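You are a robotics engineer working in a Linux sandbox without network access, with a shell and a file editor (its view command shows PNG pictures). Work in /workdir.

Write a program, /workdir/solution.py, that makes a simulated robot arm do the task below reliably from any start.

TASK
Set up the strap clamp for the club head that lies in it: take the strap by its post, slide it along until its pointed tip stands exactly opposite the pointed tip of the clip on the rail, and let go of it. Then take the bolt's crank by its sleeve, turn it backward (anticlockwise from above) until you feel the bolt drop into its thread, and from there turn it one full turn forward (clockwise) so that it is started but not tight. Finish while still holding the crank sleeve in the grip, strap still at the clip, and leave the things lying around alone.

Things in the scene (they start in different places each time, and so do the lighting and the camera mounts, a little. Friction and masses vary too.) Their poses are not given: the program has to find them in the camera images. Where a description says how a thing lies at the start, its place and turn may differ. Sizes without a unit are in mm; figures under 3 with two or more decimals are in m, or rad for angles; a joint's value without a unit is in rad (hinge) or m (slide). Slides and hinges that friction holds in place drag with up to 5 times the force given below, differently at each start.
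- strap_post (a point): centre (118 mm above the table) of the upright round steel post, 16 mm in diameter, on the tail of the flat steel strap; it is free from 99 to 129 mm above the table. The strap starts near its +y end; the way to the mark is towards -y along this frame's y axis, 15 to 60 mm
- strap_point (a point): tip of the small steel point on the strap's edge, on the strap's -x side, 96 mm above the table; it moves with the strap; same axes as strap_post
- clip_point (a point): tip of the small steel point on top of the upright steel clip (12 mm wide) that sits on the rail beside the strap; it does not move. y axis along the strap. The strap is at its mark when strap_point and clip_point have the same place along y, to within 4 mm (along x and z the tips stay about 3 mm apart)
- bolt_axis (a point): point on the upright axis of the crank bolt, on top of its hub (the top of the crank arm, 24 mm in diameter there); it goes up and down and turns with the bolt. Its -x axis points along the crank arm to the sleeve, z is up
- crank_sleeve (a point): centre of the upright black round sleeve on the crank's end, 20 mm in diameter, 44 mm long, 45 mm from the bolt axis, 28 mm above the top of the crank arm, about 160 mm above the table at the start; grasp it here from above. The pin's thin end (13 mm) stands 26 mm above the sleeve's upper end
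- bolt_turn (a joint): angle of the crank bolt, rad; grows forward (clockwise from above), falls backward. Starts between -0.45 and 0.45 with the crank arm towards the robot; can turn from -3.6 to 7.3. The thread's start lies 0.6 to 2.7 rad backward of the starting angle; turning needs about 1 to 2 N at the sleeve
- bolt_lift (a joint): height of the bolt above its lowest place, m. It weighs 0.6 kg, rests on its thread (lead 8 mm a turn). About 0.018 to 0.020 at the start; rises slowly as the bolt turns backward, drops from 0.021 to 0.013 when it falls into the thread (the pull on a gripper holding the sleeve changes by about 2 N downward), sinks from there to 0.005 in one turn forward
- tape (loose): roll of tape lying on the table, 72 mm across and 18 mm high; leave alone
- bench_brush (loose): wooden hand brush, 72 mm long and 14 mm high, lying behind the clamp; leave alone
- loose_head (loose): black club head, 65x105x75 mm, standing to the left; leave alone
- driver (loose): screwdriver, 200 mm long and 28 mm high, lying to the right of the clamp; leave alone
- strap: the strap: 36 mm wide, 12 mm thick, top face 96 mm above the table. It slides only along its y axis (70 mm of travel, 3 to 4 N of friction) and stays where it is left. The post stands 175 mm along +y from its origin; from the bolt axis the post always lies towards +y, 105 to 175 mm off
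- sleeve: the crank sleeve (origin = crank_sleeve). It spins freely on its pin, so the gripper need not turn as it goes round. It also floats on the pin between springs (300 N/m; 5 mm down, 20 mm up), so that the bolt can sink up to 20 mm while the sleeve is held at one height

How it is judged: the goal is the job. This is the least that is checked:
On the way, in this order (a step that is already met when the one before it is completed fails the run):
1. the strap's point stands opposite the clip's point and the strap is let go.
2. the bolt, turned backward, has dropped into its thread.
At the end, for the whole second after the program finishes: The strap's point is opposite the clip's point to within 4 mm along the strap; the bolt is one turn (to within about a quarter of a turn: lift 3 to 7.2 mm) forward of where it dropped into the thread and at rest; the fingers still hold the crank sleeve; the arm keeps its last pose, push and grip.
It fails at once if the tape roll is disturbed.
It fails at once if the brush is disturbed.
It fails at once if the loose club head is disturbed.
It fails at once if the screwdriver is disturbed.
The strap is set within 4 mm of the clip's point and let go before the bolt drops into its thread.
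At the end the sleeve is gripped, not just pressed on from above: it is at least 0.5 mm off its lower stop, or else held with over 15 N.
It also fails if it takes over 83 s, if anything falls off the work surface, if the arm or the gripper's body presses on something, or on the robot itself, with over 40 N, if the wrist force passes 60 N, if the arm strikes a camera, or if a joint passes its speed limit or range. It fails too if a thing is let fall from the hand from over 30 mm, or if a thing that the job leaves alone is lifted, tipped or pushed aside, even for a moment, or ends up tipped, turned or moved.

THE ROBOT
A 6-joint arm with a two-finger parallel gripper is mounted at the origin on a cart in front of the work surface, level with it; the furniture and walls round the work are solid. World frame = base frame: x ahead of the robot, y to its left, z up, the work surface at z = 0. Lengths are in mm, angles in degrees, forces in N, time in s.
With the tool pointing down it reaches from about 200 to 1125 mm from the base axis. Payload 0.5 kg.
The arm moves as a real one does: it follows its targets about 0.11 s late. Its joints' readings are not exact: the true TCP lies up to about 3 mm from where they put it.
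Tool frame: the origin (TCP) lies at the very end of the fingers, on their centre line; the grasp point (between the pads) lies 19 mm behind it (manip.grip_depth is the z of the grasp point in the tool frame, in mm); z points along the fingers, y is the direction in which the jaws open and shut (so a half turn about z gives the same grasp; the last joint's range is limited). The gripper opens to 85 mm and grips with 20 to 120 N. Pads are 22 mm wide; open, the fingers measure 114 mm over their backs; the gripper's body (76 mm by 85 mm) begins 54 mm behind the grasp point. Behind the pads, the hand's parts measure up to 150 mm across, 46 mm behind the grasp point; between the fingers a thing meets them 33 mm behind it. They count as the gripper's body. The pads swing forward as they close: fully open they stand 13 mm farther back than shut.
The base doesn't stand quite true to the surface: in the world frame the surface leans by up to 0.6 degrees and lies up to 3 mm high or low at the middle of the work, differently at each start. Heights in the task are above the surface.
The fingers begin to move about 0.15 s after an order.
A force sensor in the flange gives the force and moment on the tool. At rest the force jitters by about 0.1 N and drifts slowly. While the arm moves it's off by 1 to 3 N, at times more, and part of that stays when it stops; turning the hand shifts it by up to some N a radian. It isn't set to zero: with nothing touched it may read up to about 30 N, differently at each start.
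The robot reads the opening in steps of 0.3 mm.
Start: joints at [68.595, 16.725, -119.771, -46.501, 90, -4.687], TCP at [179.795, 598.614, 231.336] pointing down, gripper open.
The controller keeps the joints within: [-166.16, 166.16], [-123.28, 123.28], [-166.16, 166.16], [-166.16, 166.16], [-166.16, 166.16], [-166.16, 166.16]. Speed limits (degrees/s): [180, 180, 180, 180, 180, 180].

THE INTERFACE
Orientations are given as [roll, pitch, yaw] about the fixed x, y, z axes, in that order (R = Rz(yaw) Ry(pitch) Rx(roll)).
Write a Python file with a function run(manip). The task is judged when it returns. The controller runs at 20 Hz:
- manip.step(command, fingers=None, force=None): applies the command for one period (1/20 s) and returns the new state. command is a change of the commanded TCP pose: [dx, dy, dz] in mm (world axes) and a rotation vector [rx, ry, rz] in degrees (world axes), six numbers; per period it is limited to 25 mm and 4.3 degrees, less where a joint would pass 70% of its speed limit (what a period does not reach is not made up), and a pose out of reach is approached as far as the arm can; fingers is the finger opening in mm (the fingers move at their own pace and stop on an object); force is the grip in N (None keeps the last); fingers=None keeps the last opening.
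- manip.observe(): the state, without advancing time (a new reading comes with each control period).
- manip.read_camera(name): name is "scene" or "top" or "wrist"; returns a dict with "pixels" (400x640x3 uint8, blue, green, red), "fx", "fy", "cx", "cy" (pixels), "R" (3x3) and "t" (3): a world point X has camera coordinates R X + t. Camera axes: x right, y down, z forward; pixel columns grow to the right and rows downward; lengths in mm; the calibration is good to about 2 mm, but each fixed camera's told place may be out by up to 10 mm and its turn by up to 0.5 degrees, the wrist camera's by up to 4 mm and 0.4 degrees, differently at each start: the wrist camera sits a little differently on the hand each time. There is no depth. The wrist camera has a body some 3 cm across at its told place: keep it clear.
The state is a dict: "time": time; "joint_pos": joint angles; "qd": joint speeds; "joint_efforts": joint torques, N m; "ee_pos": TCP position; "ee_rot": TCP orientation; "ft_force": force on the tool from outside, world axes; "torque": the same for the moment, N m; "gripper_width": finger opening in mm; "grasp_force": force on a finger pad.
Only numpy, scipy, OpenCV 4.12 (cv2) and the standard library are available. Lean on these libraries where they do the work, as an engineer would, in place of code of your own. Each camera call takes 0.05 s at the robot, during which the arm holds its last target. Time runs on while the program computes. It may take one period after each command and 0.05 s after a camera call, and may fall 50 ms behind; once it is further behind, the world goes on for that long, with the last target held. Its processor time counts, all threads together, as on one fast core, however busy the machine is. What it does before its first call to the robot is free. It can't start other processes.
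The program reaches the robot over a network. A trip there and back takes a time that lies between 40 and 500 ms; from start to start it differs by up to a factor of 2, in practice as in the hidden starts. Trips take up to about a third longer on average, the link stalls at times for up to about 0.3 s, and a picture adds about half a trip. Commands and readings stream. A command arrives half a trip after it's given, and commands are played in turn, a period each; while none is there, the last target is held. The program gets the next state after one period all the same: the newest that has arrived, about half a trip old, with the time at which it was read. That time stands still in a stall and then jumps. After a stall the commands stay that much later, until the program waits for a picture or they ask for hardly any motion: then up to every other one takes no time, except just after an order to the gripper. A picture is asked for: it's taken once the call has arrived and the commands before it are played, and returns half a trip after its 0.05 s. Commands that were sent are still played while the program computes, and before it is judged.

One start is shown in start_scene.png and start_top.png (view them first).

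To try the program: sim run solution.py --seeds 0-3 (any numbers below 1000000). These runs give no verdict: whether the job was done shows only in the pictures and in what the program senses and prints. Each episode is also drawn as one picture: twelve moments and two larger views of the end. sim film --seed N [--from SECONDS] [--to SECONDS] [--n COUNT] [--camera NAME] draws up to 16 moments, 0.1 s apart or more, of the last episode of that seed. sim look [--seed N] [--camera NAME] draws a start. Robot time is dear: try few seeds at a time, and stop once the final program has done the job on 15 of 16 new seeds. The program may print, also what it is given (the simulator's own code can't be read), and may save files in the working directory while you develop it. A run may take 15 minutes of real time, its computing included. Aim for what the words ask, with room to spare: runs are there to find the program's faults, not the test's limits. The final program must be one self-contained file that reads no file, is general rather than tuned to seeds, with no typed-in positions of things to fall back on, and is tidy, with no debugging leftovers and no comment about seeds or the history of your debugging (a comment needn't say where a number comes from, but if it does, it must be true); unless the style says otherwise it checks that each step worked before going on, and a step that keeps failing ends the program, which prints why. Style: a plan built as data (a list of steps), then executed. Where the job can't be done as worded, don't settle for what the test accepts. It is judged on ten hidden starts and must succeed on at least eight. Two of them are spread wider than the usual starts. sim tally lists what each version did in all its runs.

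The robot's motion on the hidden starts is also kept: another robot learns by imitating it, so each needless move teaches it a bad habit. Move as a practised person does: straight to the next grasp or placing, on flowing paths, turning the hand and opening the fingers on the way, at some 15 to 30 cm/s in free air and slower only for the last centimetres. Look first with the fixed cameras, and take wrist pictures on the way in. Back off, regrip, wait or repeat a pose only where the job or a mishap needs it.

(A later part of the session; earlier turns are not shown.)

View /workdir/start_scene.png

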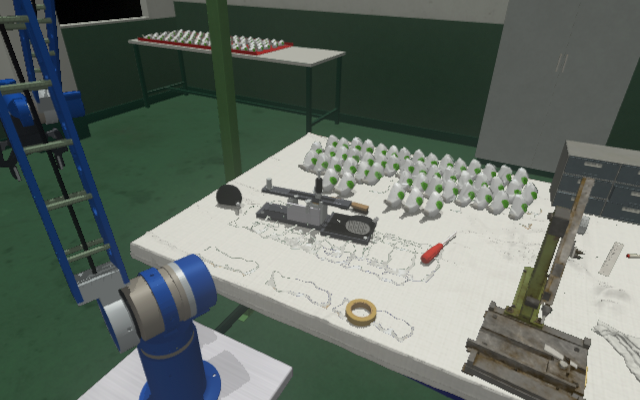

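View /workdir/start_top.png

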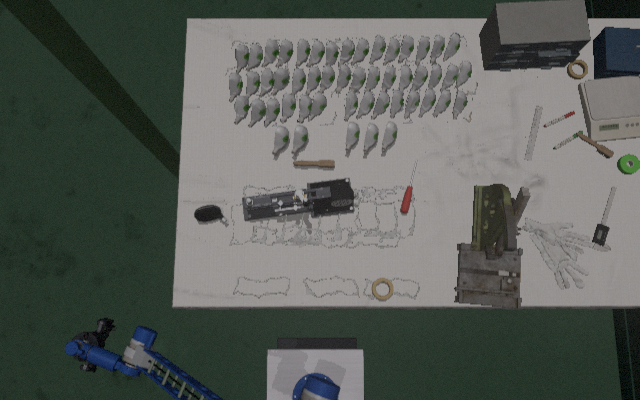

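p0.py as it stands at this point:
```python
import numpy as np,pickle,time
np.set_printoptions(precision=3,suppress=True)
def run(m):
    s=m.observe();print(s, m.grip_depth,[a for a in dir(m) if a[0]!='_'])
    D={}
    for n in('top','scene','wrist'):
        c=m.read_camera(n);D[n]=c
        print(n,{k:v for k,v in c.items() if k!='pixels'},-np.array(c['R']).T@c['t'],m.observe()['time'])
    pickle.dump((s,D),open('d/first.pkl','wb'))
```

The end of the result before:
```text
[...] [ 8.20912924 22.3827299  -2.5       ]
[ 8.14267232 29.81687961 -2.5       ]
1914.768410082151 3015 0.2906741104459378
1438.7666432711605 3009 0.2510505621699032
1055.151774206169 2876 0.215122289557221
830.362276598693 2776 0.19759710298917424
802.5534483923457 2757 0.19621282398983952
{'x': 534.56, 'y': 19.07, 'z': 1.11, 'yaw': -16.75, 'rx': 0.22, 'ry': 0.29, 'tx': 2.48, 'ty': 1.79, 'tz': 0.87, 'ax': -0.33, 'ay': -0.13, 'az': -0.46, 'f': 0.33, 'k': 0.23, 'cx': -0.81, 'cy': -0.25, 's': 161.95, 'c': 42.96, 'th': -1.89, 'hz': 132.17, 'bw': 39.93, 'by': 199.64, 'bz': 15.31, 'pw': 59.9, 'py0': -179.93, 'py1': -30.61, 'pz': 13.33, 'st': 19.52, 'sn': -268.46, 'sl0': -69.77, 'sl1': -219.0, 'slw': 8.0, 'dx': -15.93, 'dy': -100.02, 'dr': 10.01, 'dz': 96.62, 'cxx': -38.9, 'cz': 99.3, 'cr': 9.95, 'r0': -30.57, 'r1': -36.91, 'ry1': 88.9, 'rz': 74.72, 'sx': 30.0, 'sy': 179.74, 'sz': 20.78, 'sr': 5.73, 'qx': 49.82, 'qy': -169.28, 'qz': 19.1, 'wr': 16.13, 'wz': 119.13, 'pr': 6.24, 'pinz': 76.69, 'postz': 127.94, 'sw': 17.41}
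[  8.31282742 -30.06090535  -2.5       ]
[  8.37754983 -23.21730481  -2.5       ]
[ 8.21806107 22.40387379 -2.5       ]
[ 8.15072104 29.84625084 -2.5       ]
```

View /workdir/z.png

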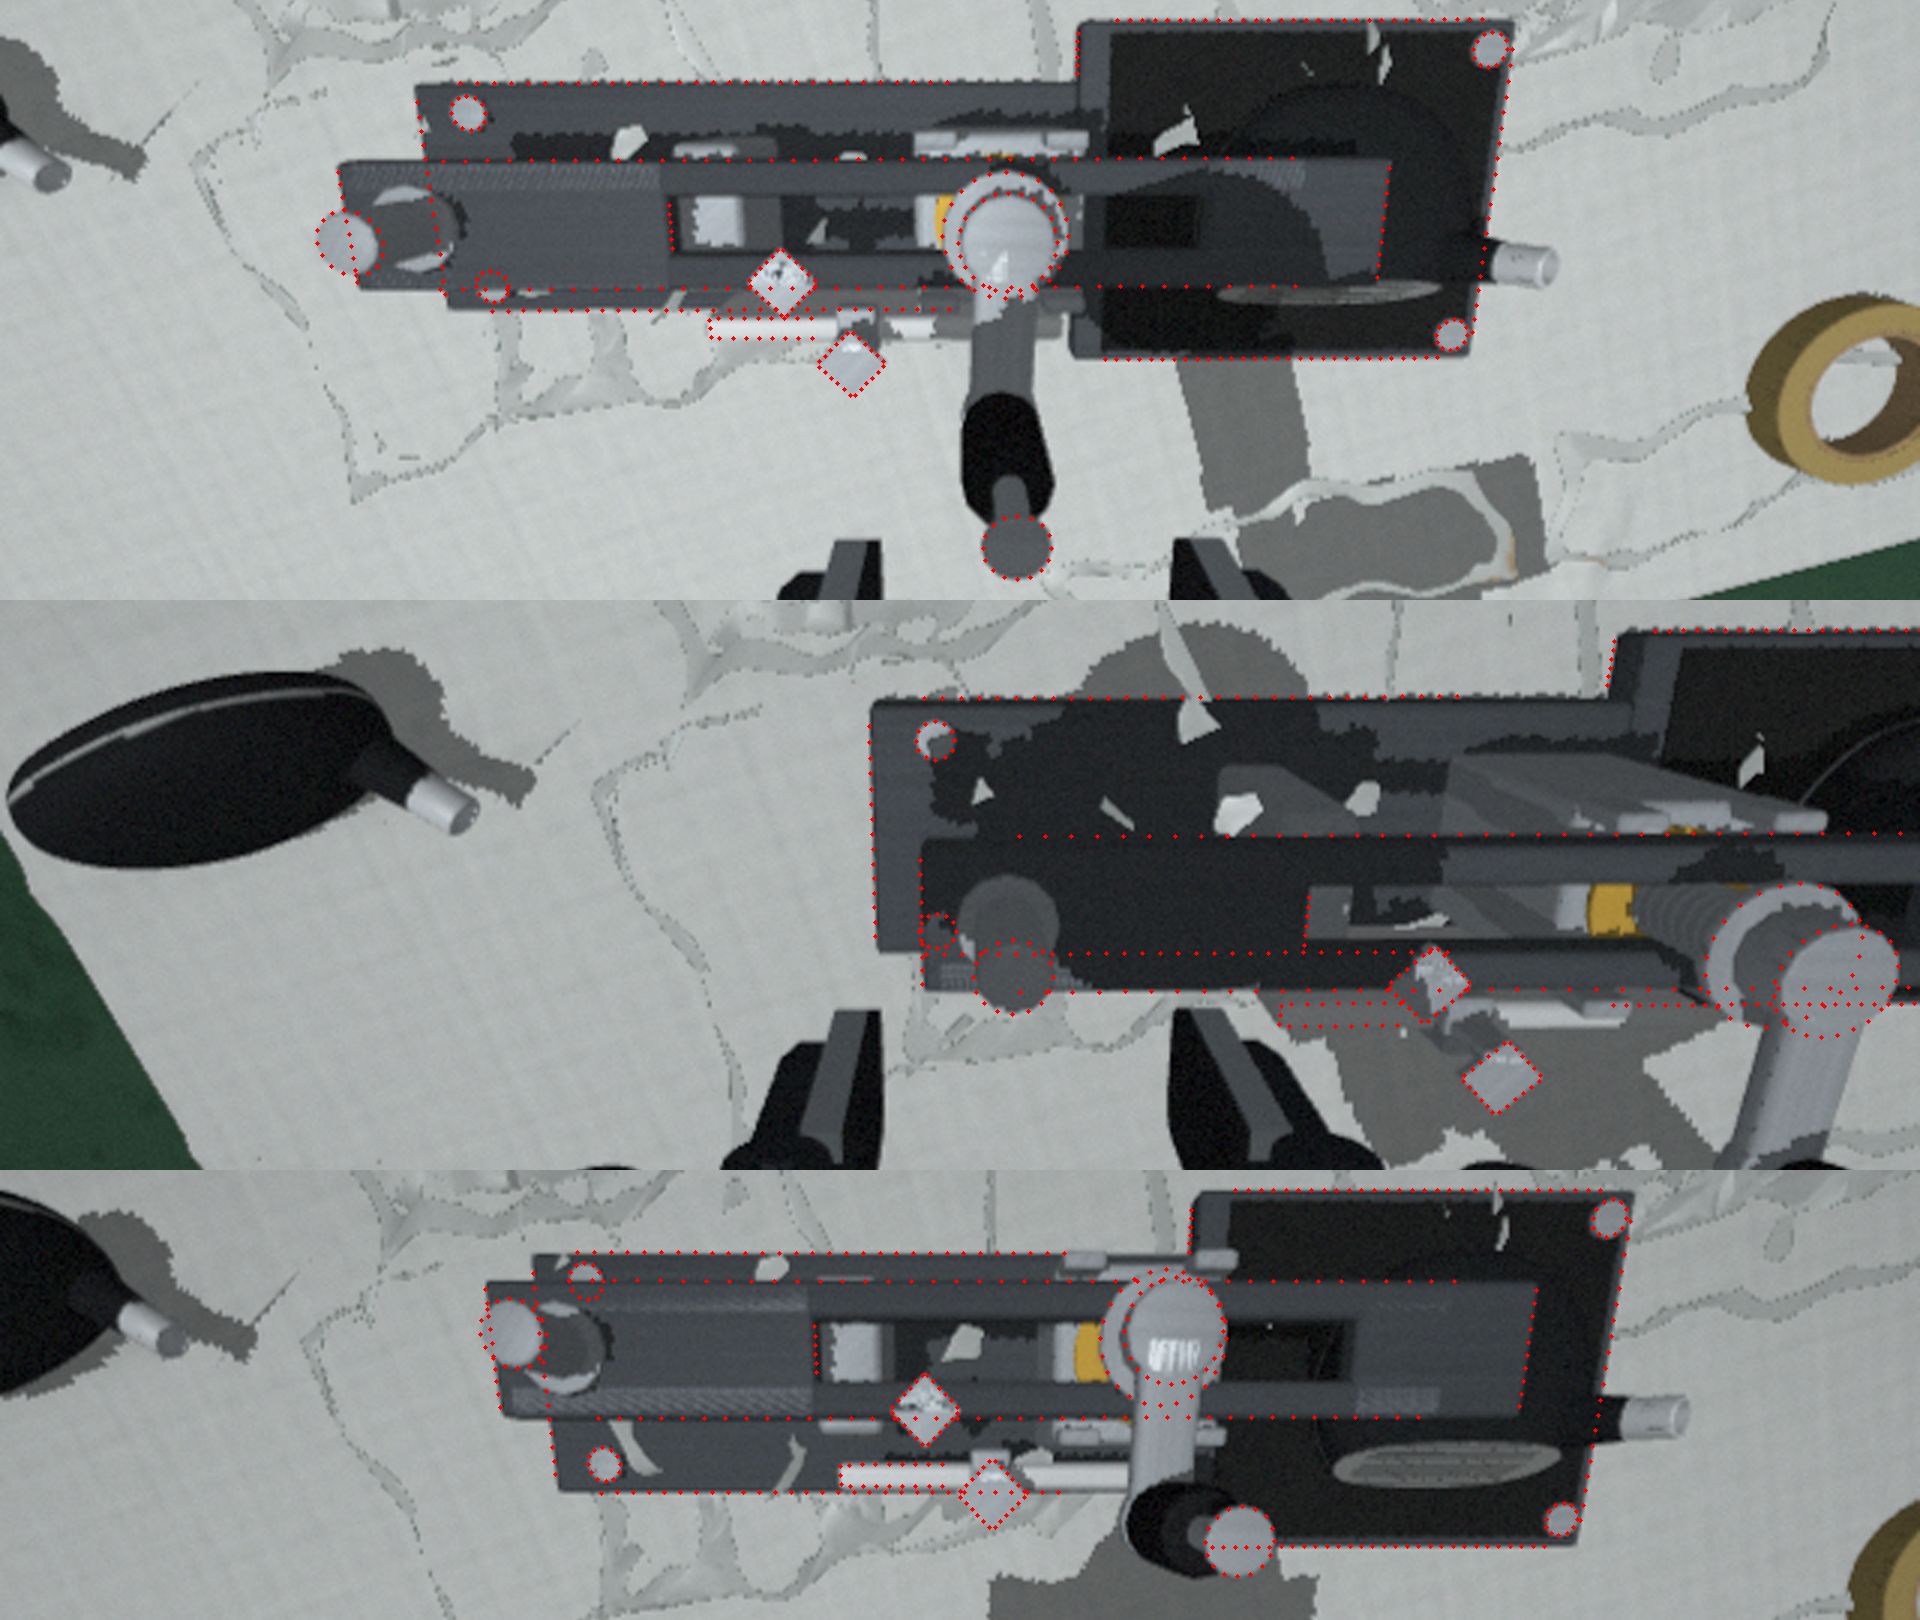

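```bash
cd /workdir; python3 -c "
import pickle,numpy as np
np.set_printoptions(precision=2,suppress=True,linewidth=200)
V,L=pickle.load(open('d/survey.pkl','rb'))
for s in L[:4]+L[50:140]:print(round(s['time'],3),s['ee_pos'],s['ee_rot'],s['ft_force'],round(s['gripper_width'],1))
import matplotlib"
```

```text
0.017 [179.5  597.85 230.17] [-179.99    0.14   73.28] [  7.44  13.79 -23.17] 85.3
0.067 [179.5  597.89 230.19] [-179.99    0.14   73.28] [  7.29  13.81 -23.36] 85.3
0.117 [179.59 598.08 230.39] [-179.99    0.12   73.28] [  7.48  13.7  -23.05] 85.3
0.167 [179.59 598.09 230.38] [-179.99    0.12   73.28] [  7.39  13.66 -23.1 ] 85.3
2.517 [546.43 207.38 243.42] [-179.79   -0.46   -8.66] [ 14.73   3.17 -23.24] 85.0
2.567 [552.87 201.24 243.26] [-179.81   -0.4    -9.99] [ 15.56   3.01 -22.7 ] 85.0
2.617 [559.02 195.65 242.93] [-179.83   -0.35  -11.21] [ 15.32   3.07 -23.3 ] 85.0
2.667 [564.63 190.62 242.46] [-179.86   -0.29  -12.31] [ 15.16   3.09 -23.42] 85.0
2.717 [569.58 186.11 241.89] [-179.89   -0.23  -13.29] [ 15.47   3.96 -24.17] 85.0
2.767 [573.84 182.13 241.34] [-179.92   -0.17  -14.15] [ 15.98   3.67 -23.99] 85.0
2.817 [577.42 178.76 240.87] [-179.94   -0.12  -14.87] [ 15.56   2.37 -23.26] 85.0
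2.867 [580.31 176.02 240.47] [-179.96   -0.07  -15.47] [ 15.02   1.74 -23.07] 85.0
2.917 [582.51 173.9  240.18] [-179.98   -0.04  -15.92] [ 15.92   2.46 -23.48] 85.0
2.967 [584.03 172.48 239.98] [-179.99   -0.02  -16.23] [ 15.53   2.52 -22.65] 85.0
3.017 [584.86 171.72 239.86] [-180.     -0.01  -16.4 ] [ 15.     1.67 -23.  ] 85.0
3.067 [585.18 171.45 239.78] [180.     0.   -16.47] [ 15.47   2.46 -23.43] 85.0
3.117 [585.26 171.42 239.74] [180.     0.01 -16.49] [ 15.69   2.28 -23.63] 85.0
3.167 [585.25 171.43 239.75] [179.99   0.01 -16.5 ] [ 15.16   2.58 -23.85] 85.0
3.375 [585.34 171.44 239.84] [180.     0.01 -16.5 ] [ 15.25   2.26 -23.5 ] 85.0
3.425 [585.36 171.45 239.85] [180.     0.01 -16.5 ] [ 15.53   2.31 -23.54] 85.0
3.475 [585.37 171.45 239.84] [180.     0.01 -16.5 ] [ 15.34   2.32 -23.18] 85.0
3.525 [585.39 171.46 239.09] [179.97   0.06 -16.5 ] [ 15.35   2.36 -23.51] 85.0
3.575 [586.74 171.72 237.73] [-179.96   -0.07  -16.5 ] [ 14.86   1.98 -23.02] 81.5
3.625 [588.8  172.14 235.06] [-179.82   -0.34  -16.5 ] [ 15.25   1.61 -22.64] 75.1
3.675 [589.39 172.27 229.35] [-179.78   -0.42  -16.5 ] [ 14.81   2.17 -22.11] 68.2
3.725 [589.06 172.21 221.54] [-179.81   -0.35  -16.5 ] [ 14.4    1.83 -22.67] 60.9
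3.775 [588.71 172.14 212.89] [-179.85   -0.29  -16.5 ] [ 15.39   1.36 -22.32] 53.7
3.825 [588.5  172.08 204.06] [-179.87   -0.24  -16.5 ] [ 15.89   1.82 -22.9 ] 46.4
3.875 [588.29 172.05 195.43] [-179.9    -0.18  -16.5 ] [ 15.77   2.34 -23.02] 44.9
3.925 [588.1  172.01 187.48] [-179.93   -0.13  -16.5 ] [ 14.62   2.46 -23.63] 44.9
3.975 [587.86 171.96 180.65] [-179.96   -0.08  -16.5 ] [ 15.29   1.88 -23.55] 44.9
4.025 [587.49 171.88 175.38] [-179.99   -0.02  -16.5 ] [ 15.14   2.87 -23.54] 44.9
4.075 [586.96 171.77 172.04] [179.98   0.03 -16.5 ] [ 15.34   2.07 -23.33] 44.9
4.125 [586.59 171.7  170.55] [179.98   0.04 -16.5 ] [ 15.38   1.69 -23.41] 44.9
4.175 [586.48 171.67 170.28] [180.     0.01 -16.5 ] [ 15.35   2.22 -23.01] 44.9
4.225 [586.48 171.68 170.28] [-179.99   -0.02  -16.5 ] [ 15.66   1.97 -22.89] 44.9
4.433 [585.82 171.54 169.82] [180.     0.01 -16.5 ] [ 15.29   2.37 -23.26] 44.9
4.483 [585.7  171.51 169.74] [179.99   0.02 -16.5 ] [ 15.39   2.28 -23.23] 44.9
4.533 [585.47 171.46 169.57] [179.98   0.04 -16.5 ] [ 15.54   2.75 -23.34] 44.9
4.583 [584.77 170.59 168.94] [179.94   0.11 -16.57] [ 15.94   2.63 -22.94] 44.9
4.633 [583.1  168.41 168.45] [179.88   0.22 -16.55] [ 15.79   2.93 -23.86] 44.9
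4.683 [580.87 165.15 169.56] [179.88   0.23 -16.52] [ 15.15   1.82 -23.42] 44.9
4.733 [577.81 160.73 172.06] [179.88   0.23 -16.5 ] [ 16.12   2.25 -23.47] 44.9
4.783 [573.9  155.24 175.52] [179.88   0.25 -16.49] [ 15.1    2.16 -24.16] 44.9
4.833 [569.67 149.1  179.73] [179.9    0.21 -16.5 ] [ 15.61   2.29 -23.98] 44.9
4.883 [565.32 142.73 184.22] [179.93   0.15 -16.51] [ 15.72   1.88 -23.09] 44.9
4.933 [561.1  136.49 188.64] [179.96   0.09 -16.53] [ 15.91   3.12 -23.3 ] 44.9
4.983 [557.22 130.77 192.66] [179.99   0.03 -16.55] [ 15.91   1.75 -22.92] 44.9
5.033 [553.96 125.94 196.03] [-179.99   -0.03  -16.58] [ 15.51   1.61 -23.26] 44.9
5.083 [551.59 122.41 198.57] [-179.96   -0.08  -16.6 ] [ 15.04   1.65 -23.45] 44.9
5.133 [550.22 120.31 200.11] [-179.95   -0.11  -16.61] [ 14.42   1.48 -23.62] 44.9
5.183 [549.68 119.41 200.75] [-179.95   -0.12  -16.6 ] [ 14.97   1.64 -23.31] 44.9
5.233 [549.5  119.18 200.81] [-179.95   -0.11  -16.58] [ 15.13   1.78 -22.87] 44.9
5.283 [549.44 119.18 200.77] [-179.96   -0.09  -16.56] [ 15.24   2.02 -23.28] 44.9
5.483 [549.4  119.18 200.73] [-179.96   -0.08  -16.54] [ 15.17   2.16 -23.24] 44.9
5.533 [549.39 119.17 200.73] [-179.97   -0.08  -16.54] [ 15.16   1.94 -23.56] 44.9
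5.583 [549.3  119.15 200.67] [-179.98   -0.05  -16.51] [ 15.19   2.03 -23.09] 44.9
5.633 [548.4  118.57 200.65] [179.99   0.04 -16.46] [ 15.16   2.88 -23.72] 44.9
5.683 [546.33 116.61 201.76] [179.94   0.14 -16.42] [ 16.21   2.81 -23.49] 44.9
5.733 [543.31 113.26 204.44] [179.92   0.19 -16.39] [ 16.55   2.29 -22.71] 44.9
5.783 [539.49 108.66 208.51] [179.92   0.2  -16.39] [ 15.95   1.79 -23.47] 44.9
5.833 [535.11 103.19 213.59] [179.93   0.18 -16.4 ] [ 16.06   2.13 -24.12] 44.9
5.883 [530.38  97.26 219.17] [179.94   0.14 -16.41] [ 15.7    1.38 -22.68] 44.9
5.933 [525.53  91.16 224.86] [179.96   0.11 -16.42] [ 16.36   2.71 -22.95] 44.9
5.983 [520.81  85.25 230.38] [179.97   0.07 -16.44] [ 15.59   2.73 -22.66] 44.9
6.033 [516.54  79.89 235.42] [179.99   0.03 -16.47] [ 15.46   2.11 -23.12] 44.9
6.083 [512.98  75.4  239.67] [-180.     -0.02  -16.49] [ 15.05   2.64 -23.75] 44.9
6.133 [510.53  72.22 242.82] [-179.98   -0.07  -16.52] [ 14.53   1.48 -23.18] 44.9
6.183 [509.19  70.33 244.68] [-179.96   -0.11  -16.54] [ 15.15   1.84 -22.69] 44.9
6.233 [508.59  69.48 245.4 ] [-179.96   -0.11  -16.54] [ 15.23   1.66 -23.14] 44.9
6.283 [508.36  69.17 245.43] [-179.97   -0.07  -16.53] [ 15.07   2.1  -23.78] 44.9
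6.333 [508.24  69.1  245.34] [-179.98   -0.05  -16.52] [ 15.68   2.16 -23.63] 44.9
6.542 [508.2   69.11 245.31] [-179.99   -0.04  -16.5 ] [ 15.66   2.42 -23.48] 44.9
6.592 [508.2  69.1 245.3] [-179.99   -0.04  -16.5 ] [ 15.71   2.47 -23.68] 44.9
6.642 [508.21  69.08 245.3 ] [-179.99   -0.04  -16.48] [ 15.8    2.5  -23.38] 44.9
6.692 [507.91  68.47 245.  ] [-180.      0.    -16.45] [ 16.25   2.95 -23.15] 44.9
6.742 [506.98  66.87 244.06] [179.96   0.11 -16.43] [ 15.4    2.87 -22.96] 44.9
6.792 [505.91  64.26 242.84] [179.95   0.16 -16.42] [ 15.07   2.55 -23.37] 44.9
6.842 [505.04  60.77 241.63] [179.97   0.1  -16.42] [ 15.51   2.59 -23.15] 44.9
6.892 [503.91  56.57 240.17] [179.98   0.06 -16.43] [ 15.52   2.37 -21.92] 44.9
6.942 [502.59  51.96 238.56] [179.99   0.03 -16.45] [ 15.27   2.53 -22.87] 44.9
6.992 [501.23  47.22 236.96] [-180.     -0.01  -16.48] [ 15.61   2.14 -23.14] 44.9
7.042 [499.96  42.86 235.53] [-179.99   -0.04  -16.51] [ 15.28   2.02 -22.92] 44.9
7.092 [498.85  38.88 234.28] [-179.98   -0.07  -16.53] [ 14.71   2.81 -22.92] 44.9
7.142 [497.93  35.43 233.27] [-179.97   -0.12  -16.55] [ 15.13   2.57 -22.32] 44.9
7.192 [497.2   32.85 232.5 ] [-179.96   -0.14  -16.57] [ 15.49   2.39 -22.89] 44.9
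7.242 [496.8   31.31 232.07] [-179.96   -0.16  -16.58] [ 15.83   2.51 -23.85] 44.9
7.292 [496.69  30.64 231.94] [-179.96   -0.18  -16.58] [ 15.32   2.55 -23.72] 44.9
7.342 [496.79  30.45 232.01] [-179.95   -0.21  -16.56] [ 15.75   2.03 -23.5 ] 44.9
7.392 [496.84  30.46 232.03] [-179.94   -0.22  -16.54] [ 15.52   2.26 -23.28] 44.9
7.6 [496.84  30.45 230.64] [-179.98   -0.07  -16.54] [ 15.74   2.34 -23.37] 44.9
7.65 [496.82  30.46 230.39] [-179.99   -0.04  -16.53] [ 15.77   2.24 -23.25] 44.9
7.7 [496.84  30.45 230.37] [-179.99   -0.04  -16.54] [ 15.75   2.42 -23.11] 44.9
7.75 [496.32  30.64 229.97] [180.     0.01 -16.56] [ 15.79   1.8  -23.13] 44.9
Traceback (most recent call last):
  File "<string>", line 6, in <module>
    import matplotlib
ModuleNotFoundError: No module named 'matplotlib'
```

```bash
cd /workdir; cat > vis.py <<'E'
"""Set a strap clamp: slide the strap to the clip, then start the crank bolt in its thread.

The clamp is found roughly in the top camera, then exactly by fitting an edge model of it to
wrist pictures taken on the way in. The bolt's drop is felt with the wrist force sensor.
Units are mm, rad, N and s.
"""
from collections import namedtuple

import cv2
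import numpy as np
from scipy.interpolate import BSpline
from scipy.ndimage import map_coordinates
from scipy.optimize import least_squares
from scipy.spatial.transform import Rotation

cv2.setNumThreads(1)


class StepFailed(Exception):
    """A step of the plan did not work; the message says why."""


# ---------------------------------------------------------------- model of the clamp
# Clamp frame: origin on the table under the bolt axis, y along the strap towards the post.
# A clamp state is a dict: the frame's pose (x, y, z, roll, pitch, yaw), the y of the strap's
# post (strap), the y of the clip (clip), the crank's anticlockwise turn from -x (crank) and
# the crank's height over its usual starting height (lift).

POINT_FROM_POST = 100.0
CRANK_RADIUS = 45.0
LEAD = 8.0
POSE = ("x", "y", "z", "roll", "pitch", "yaw")

# An upright convex prism. tone: -1 darker than what lies behind it, +1 lighter, 0 either,
# None if it only hides other things. flat: it is known by the rim of its top face alone.
Solid = namedtuple("Solid", "part ring bottom top tone flat spacing")
Edges = namedtuple("Edges", "part points tangents tone")


def box(x0, x1, y0, y1):
    return np.array([[x0, y0], [x1, y0], [x1, y1], [x0, y1]], float)


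def polygon(x, y, radius, corners=20):
    a = np.arange(corners) * 2 * np.pi / corners
    return np.c_[x + radius * np.cos(a), y + radius * np.sin(a)]


BASE_PLATE = Solid("base", box(-40, 40, -31, 200), 0, 15.5, -1, False, 5)
HEAD_PLATE = Solid("base", box(-60, 60, -180, -30), 0, 13.5, -1, False, 5)
SOLIDS = [
    BASE_PLATE,
    HEAD_PLATE,
    *[Solid("base", polygon(x, 180, 5.9, 12), 16, 21, 1, True, 3) for x in (-30, 30)],   # screws
    *[Solid("base", polygon(x, -169.5, 5.9, 12), 14, 19, 1, True, 3) for x in (-50, 50)],
    Solid("base", box(-37, -30.5, -20, 89), 16, 75, None, False, 5),                     # rail
    Solid("base", box(-25, 25, -25, 25), 16, 83, None, False, 5),                        # nut block
    Solid("strap", box(-17.5, 17.5, -268.5, 19.6), 84, 96, 0, False, 4),
    Solid("strap", polygon(0, 0, 12), 96, 99, 1, True, 3),                               # post's foot
    Solid("strap", polygon(0, 0, 8), 99, 128.3, 0, True, 2),                             # post
    Solid("strap", polygon(-16, -POINT_FROM_POST, 10, 4), 94, 96.5, 0, True, 1.5),       # point
    Solid("clip", polygon(-39, 0, 10, 4), 96, 99.3, 0, True, 1.5),                       # point
    Solid("crank", polygon(0, 0, 16.2), 116, 119, 0, True, 3),                           # collar
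    Solid("crank", polygon(0, 0, 12.1), 119, 132, 0, True, 2),                           # hub
    Solid("crank", box(-CRANK_RADIUS, -6, -8, 8), 124, 132.2, 0, False, 3),              # arm
    Solid("crank", polygon(-CRANK_RADIUS, 0, 10.1), 138, 182, -1, False, 2.5),           # sleeve
    Solid("crank", polygon(-CRANK_RADIUS, 0, 4, 8), 182, 205, None, False, 3),           # pin
    Solid("crank", polygon(-CRANK_RADIUS, 0, 6.3), 205, 208.5, 0, True, 2),              # pin's end
]


def turn_about_z(p, angle):
    c, s = np.cos(angle), np.sin(angle)
    return c * p[0] - s * p[1], s * p[0] + c * p[1], p[2]


def part_to_clamp(q, part, p, sign=1):
    """Points (x, y, z arrays) from a part's frame to the clamp's; sign=-1 goes the other way."""
    if part == "crank":
        return turn_about_z((p[0], p[1], p[2] + sign * q["lift"]), sign * q["crank"])
    return p if part == "base" else (p[0], p[1] + sign * q[part], p[2])


def to_world(q, part, p):
    """World points, xyz last. The state's values may be arrays, to try many states at once."""
    x, y, z = part_to_clamp(q, part, np.asarray(p, float).T)
    leaning = x + q["pitch"] * z, y - q["roll"] * z, z + q["roll"] * y - q["pitch"] * x
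    x, y, z = turn_about_z(leaning, q["yaw"])
    return np.stack(np.broadcast_arrays(x + q["x"], y + q["y"], z + q["z"]), -1)


def side_normals(ring):
    return (np.roll(ring, -1, 0) - ring)[:, ::-1] * [1, -1]


def outline(solid, eye):
    """Points and tangents on a solid's outline, running anticlockwise as seen from the eye."""
    ring = solid.ring
    facing = (side_normals(ring) * (eye[:2] - ring)).sum(1) > 0
    heights = np.where(facing & (not solid.flat), solid.bottom, solid.top)
    corners = np.c_[np.repeat(ring, 2, 0), np.roll(np.repeat(heights, 2), 1)]
    sides = np.roll(corners, -1, 0) - corners
    lengths = np.linalg.norm(sides, axis=1)
    ends = np.cumsum(lengths)
    along = np.arange(solid.spacing / 2, ends[-1], solid.spacing)
    i = np.searchsorted(ends, along)
    tangents = sides[i] / lengths[i, None]
    return corners[i] + tangents * (along - ends[i] + lengths[i])[:, None], tangents


def hides(solid, eye, points):
    """Which of the points lie behind the solid, or in it."""
    normals = side_normals(solid.ring)
    planes = np.r_[np.c_[normals, np.zeros(len(normals))], [[0, 0, 1], [0, 0, -1]]]
    offsets = np.r_[(normals * solid.ring).sum(1), solid.top, -solid.bottom]
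    rate = (eye - points) @ planes.T + 1e-9
    crossing = (offsets - points @ planes.T) / rate
    return np.where(rate < 0, crossing, 1e-4).max(1) < np.where(rate > 0, crossing, 1).min(1)


# ---------------------------------------------------------------- vision

class View:
    """One picture with its calibration."""

    def __init__(self, shot):
        self.R, self.t = np.asarray(shot["R"], float), np.asarray(shot["t"], float)
        self.focal = np.array([shot["fx"], shot["fy"]])
        self.centre = np.array([shot["cx"], shot["cy"]])
        self.eye = -self.R.T @ self.t
        self.grey = cv2.transform(np.float32(shot["pixels"]), np.full((1, 3), 1 / 3))
        smooth = cv2.GaussianBlur(self.grey, (0, 0), 0.7)
        self.slopes = [cv2.Scharr(smooth, -1, *d, scale=1 / 32) for d in ((1, 0), (0, 1))]

    def project(self, points):
        p = points @ self.R.T + self.t
        return p[..., :2] / p[..., 2:] * self.focal + self.centre

    def place(self, points, ahead):
        """Pixels of outline points and the unit normals there, towards the inside."""
        pixels = self.project(points)
        normals = (self.project(ahead) - pixels)[..., ::-1] * [1, -1]
        return pixels, normals / np.hypot(normals[..., :1], normals[..., 1:])

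    def place_edges(self, q, edges):
        return self.place(to_world(q, edges.part, edges.points),
                          to_world(q, edges.part, edges.points + edges.tangents))

    def slope(self, pixels, normals):
        """The brightness slope across and along an edge."""
        gx, gy = (map_coordinates(g, [pixels[..., 1], pixels[..., 0]], order=1) for g in self.slopes)
        return gx * normals[..., 0] + gy * normals[..., 1], gx * normals[..., 1] - gy * normals[..., 0]

    def support(self, pixels, normals, tone):
        """From 0 to 1: how clearly an edge of this direction and tone shows, in light or in shade."""
        across, along = self.slope(pixels, normals)
        across = np.where(tone == 0, abs(across), np.maximum(tone * across, 0))
        return across ** 2 / (across ** 2 + 10 * along ** 2 + 2 * across + 4)

    def visible_edges(self, q, part):
        eye = turn_about_z(self.eye - [q["x"], q["y"], q["z"]], -q["yaw"])
        drawn = [s for s in SOLIDS if s.part == part and s.tone is not None]
        lines = [outline(s, np.array(part_to_clamp(q, part, eye, -1))) for s in drawn]
        points, tangents = (np.concatenate(x) for x in zip(*lines))
        counts = [len(line[0]) for line in lines]
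        placed = part_to_clamp(q, part, points.T)
        pixels = self.project(to_world(q, part, points))
        seen = ((pixels > 2) & (pixels < np.array(self.grey.shape[::-1]) - 3)).all(1)
        for solid in SOLIDS:
            own = np.repeat([s is solid for s in drawn], counts)
            seen &= own | ~hides(solid, np.array(part_to_clamp(q, solid.part, eye, -1)),
                                 np.stack(part_to_clamp(q, solid.part, placed, -1), -1))
        tone = np.repeat([s.tone for s in drawn], counts)
        return Edges(part, points[seen], tangents[seen], tone[seen])

    def score(self, q, edges):
        return self.support(*self.place_edges(q, edges), edges.tone).sum(-1) / max(len(edges.tone), 1)

    def search(self, q, edges, **ranges):
        """The state, out of a grid of values, in which the edges match the picture best."""
        grid = dict(zip(ranges, (g.reshape(-1, 1) for g in np.meshgrid(*ranges.values()))))
        best = self.score({**q, **grid}, edges).argmax()
        return {**q, **{name: float(values[best, 0]) for name, values in grid.items()}}

    def match(self, q, edges, reach):
        """Pairs model edge points with the strongest picture edge within reach pixels."""
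        pixels, normals = self.place_edges(q, edges)
        shifts = np.linspace(-reach, reach, 21)
        tried = pixels[:, None] + shifts[:, None] * normals[:, None]
        across, tone = self.slope(tried, normals[:, None])[0], edges.tone[:, None]
        strength = np.where(tone == 0, abs(across), tone * across)
        best = strength.argmax(1)
        peak = np.maximum(strength - 0.7 * strength.max(1, keepdims=True), 1e-9)
        peak *= abs(shifts - shifts[best, None]) < 1.5
        found = pixels + normals * (peak @ shifts / peak.sum(1))[:, None]
        weight = self.support(found, normals, edges.tone) * (best > 0) * (best < len(shifts) - 1)
        return found, normals * np.sqrt(weight)[:, None]

    def fit(self, q, parts, spread, reaches=(4, 2.5, 2)):
        """Refines the values named in spread, which says how far off each may be."""
        names, sigma = list(spread), np.array(list(spread.values()))
        start = np.array([q[n] for n in names])
        all_edges = [self.visible_edges(q, part) for part in parts]

        def state(v):
            return {**q, **dict(zip(names, start + v * sigma))}

        def misfit(v, matches):
            trial = state(v)
            r = np.concatenate([((self.project(to_world(trial, e.part, e.points)) - found) * normals).sum(1)
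                                for e, (found, normals) in zip(all_edges, matches)]) / 0.6
            return np.r_[np.sign(r) * np.sqrt(np.log1p(r * r)), v]

        v = np.zeros(len(names))
        for reach in reaches:
            matches = [self.match(state(v), e, reach) for e in all_edges]
            v = least_squares(misfit, v, args=(matches,), max_nfev=6, ftol=1e-3).x
        return state(v)


def find_clamp_roughly(view):
    """Matches the dark footprint of the plates to a plan of the table. Gives state and score."""
    cell, half, height = 5.0, 48, 10.0
    xs, ys = np.arange(50, 1150, cell), np.arange(-650, 650, cell)
    pixels = np.float32(view.project(np.stack(np.meshgrid(xs, ys, height, indexing="ij"), -1)[:, :, 0]))
    plan = cv2.remap(cv2.blur(view.grey, (2, 2)), pixels, None, cv2.INTER_LINEAR, borderMode=cv2.BORDER_REPLICATE)
    darkness = np.float32(np.clip((0.85 - plan / np.percentile(plan, 75)) / 0.3, 0, 1))
    best = (-np.inf,)
    for yaw in np.radians(np.arange(-60, 61, 2)):
        shape = np.zeros((2 * half + 1, 2 * half + 1), np.uint8)
        for plate in (BASE_PLATE, HEAD_PLATE):
            x, y, _ = turn_about_z((*plate.ring.T, 0), yaw)
            cv2.fillConvexPoly(shape, np.int32(16 * (np.c_[y, x] / cell + half)), 1, shift=4)
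        margin = cv2.dilate(shape, cv2.getStructuringElement(cv2.MORPH_ELLIPSE, (9, 9))) - shape
        template = np.float32(shape / shape.sum() - margin / margin.sum())
        _, score, _, (j, i) = cv2.minMaxLoc(cv2.matchTemplate(darkness, template, cv2.TM_CCORR))
        best = max(best, (score, xs[i + half], ys[j + half], yaw))
    score, x, y, yaw = best
    return dict(x=x, y=y, z=0.0, roll=0.0, pitch=0.0, yaw=yaw,
                strap=165.0, clip=60.0, crank=0.0, lift=0.0), score


POSE_SPREAD = dict(x=4, y=4, z=3, roll=0.007, pitch=0.007, yaw=0.03)


def find_clamp_exactly(view, q):
    """The whole state of the clamp, from a wrist picture and the rough pose."""
    def around(name, reach, step):
        return q[name] + np.arange(-reach, reach + step / 2, step)

    edges = view.visible_edges(q, "base")
    sparse = Edges("base", *(a[::2] for a in edges[1:]))
    q = view.search(q, sparse, x=around("x", 36, 2), y=around("y", 20, 20), yaw=around("yaw", 0.07, 0.014))
    q = view.search(q, edges, x=around("x", 2, 1), y=around("y", 45, 1.5))
    q = view.fit(q, ["base"], POSE_SPREAD)
    q = view.search(q, view.visible_edges(q, "strap"), strap=np.arange(100, 181, 0.5))
    q = view.search(q, view.visible_edges(q, "crank"), crank=np.arange(-0.7, 0.7, 0.015))
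    q = view.fit(q, ["base", "strap", "crank"], dict(POSE_SPREAD, strap=2, crank=0.05, lift=0.7))
    return view.search(q, view.visible_edges(q, "clip"), clip=np.arange(-2, 70, 0.25))


def sideways_error(view, tcp, axes, opening):
    """How far along the jaws' direction the camera sees the fingers from where they are."""
    back = np.interp(opening, [0, 45, 85], [0, 3, 13])
    x = np.tile(np.linspace(-7, 6, 14), 2)
    side = np.repeat([-1, 1], 14)
    shifts = np.arange(-7, 7, 0.1)
    totals = []
    for s in (-1, 1):
        tips = np.c_[x, side * opening / 2, np.full(len(x), -back)][side == s] + shifts[:, None, None] * [0, 1, 0]
        pixels, normals = view.place(tcp + tips @ axes.T, tcp + (tips + [-s, 0, 0]) @ axes.T)
        totals.append(np.median(view.slope(pixels, normals)[0], axis=1))
    return [shifts[t.argmax()] for t in totals], [t.max() for t in totals]
E
cat > draw.py <<'E'
import cv2,numpy as np
def draw(v,c,q,k=2,parts=('base','strap','clip','crank')):
    im=cv2.resize(c['pixels'],None,fx=k,fy=k,interpolation=cv2.INTER_CUBIC)
    for p,col in zip(parts,[(0,0,255),(0,255,0),(255,0,255),(0,200,255)]):
        for u in v.place_edges(q,v.visible_edges(q,p))[0]:cv2.circle(im,tuple(np.int32(np.round((u+.5)*k-.5))),1,col,-1)
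    return im
def fq(q):return ' '.join(f"{k}={(np.degrees(v) if k in('roll','pitch','yaw','crank') else v):.2f}" for k,v in q.items())
E
cat > t3.py <<'E'
from vis import *
from draw import *
import pickle,time
s,D=pickle.load(open('d/first.pkl','rb'));V,L=pickle.load(open('d/survey.pkl','rb'))
t=time.process_time();q0,sc=find_clamp_roughly(View(D['top']));print(fq(q0),sc,time.process_time()-t)
I=[]
for c,s in V:
    t=time.time();v=View(c);q=find_clamp_exactly(v,q0);print(fq(q),round(time.time()-t,2),[round(float(v.score(q,v.visible_edges(q,p))),2) for p in('base','strap','clip','crank')]);I.append(draw(v,c,q,1.5))
    print('   ',np.round(sideways_error(v,s['ee_pos'],Rotation.from_euler('xyz',s['ee_rot'],degrees=True).as_matrix(),s['gripper_width']),1).tolist())
cv2.imwrite('z.png',np.vstack([np.hstack(I[i:i+2]) for i in (0,2)]))
E
python3 t3.py
```

View /workdir/z.png

```text
x=540.00 y=15.00 z=0.00 roll=0.00 pitch=0.00 yaw=-18.00 strap=165.00 clip=60.00 crank=0.00 lift=0.00 0.8466122150421143 0.05603135199999998
x=532.15 y=18.81 z=1.03 roll=0.38 pitch=0.46 yaw=-16.32 strap=161.86 clip=42.50 crank=-1.18 lift=0.51 0.07 [0.76, 0.56, 0.44, 0.62]
    [[-6.9, 6.8], [3.2, 1.4]]
x=532.34 y=18.20 z=1.25 roll=0.19 pitch=0.49 yaw=-16.28 strap=161.64 clip=42.25 crank=-0.64 lift=0.65 0.06 [0.76, 0.59, 0.68, 0.6]
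    [[-2.1, 5.8], [6.8, 2.4]]
x=532.13 y=18.86 z=1.28 roll=0.35 pitch=0.31 yaw=-16.33 strap=161.81 clip=42.50 crank=-0.69 lift=0.39 0.08 [0.72, 0.61, 0.43, 0.52]
    [[-1.7, 6.8], [6.6, 1.5]]
x=531.56 y=19.60 z=1.48 roll=0.56 pitch=0.35 yaw=-16.39 strap=162.12 clip=43.25 crank=-2.09 lift=-0.02 0.07 [0.8, 0.62, 0.48, 0.59]
    [[-1.6, 3.6], [7.3, 1.1]]
x=531.47 y=19.72 z=1.74 roll=0.63 pitch=0.32 yaw=-16.41 strap=162.10 clip=44.00 crank=-2.34 lift=-0.51 0.07 [0.81, 0.64, 0.54, 0.72]
    [[-2.8, 5.5], [7.3, 1.2]]
x=531.42 y=19.93 z=1.03 roll=0.55 pitch=0.54 yaw=-16.32 strap=162.24 clip=43.25 crank=-2.16 lift=0.30 0.07 [0.83, 0.61, 0.36, 0.59]
    [[-0.6, 6.3], [21.0, 3.2]]
x=531.38 y=19.09 z=1.82 roll=0.49 pitch=0.26 yaw=-16.40 strap=161.89 clip=5.75 crank=-0.44 lift=-0.22 0.07 [0.73, 0.51, 0.21, 0.3]
    [[0.6, -5.1], [16.2, 14.0]]
x=534.18 y=15.30 z=1.87 roll=-0.02 pitch=0.68 yaw=-16.36 strap=161.64 clip=43.50 crank=-0.02 lift=0.17 0.08 [0.75, 0.58, 0.56, 0.46]
    [[-6.4, 5.9], [3.9, 1.5]]
```

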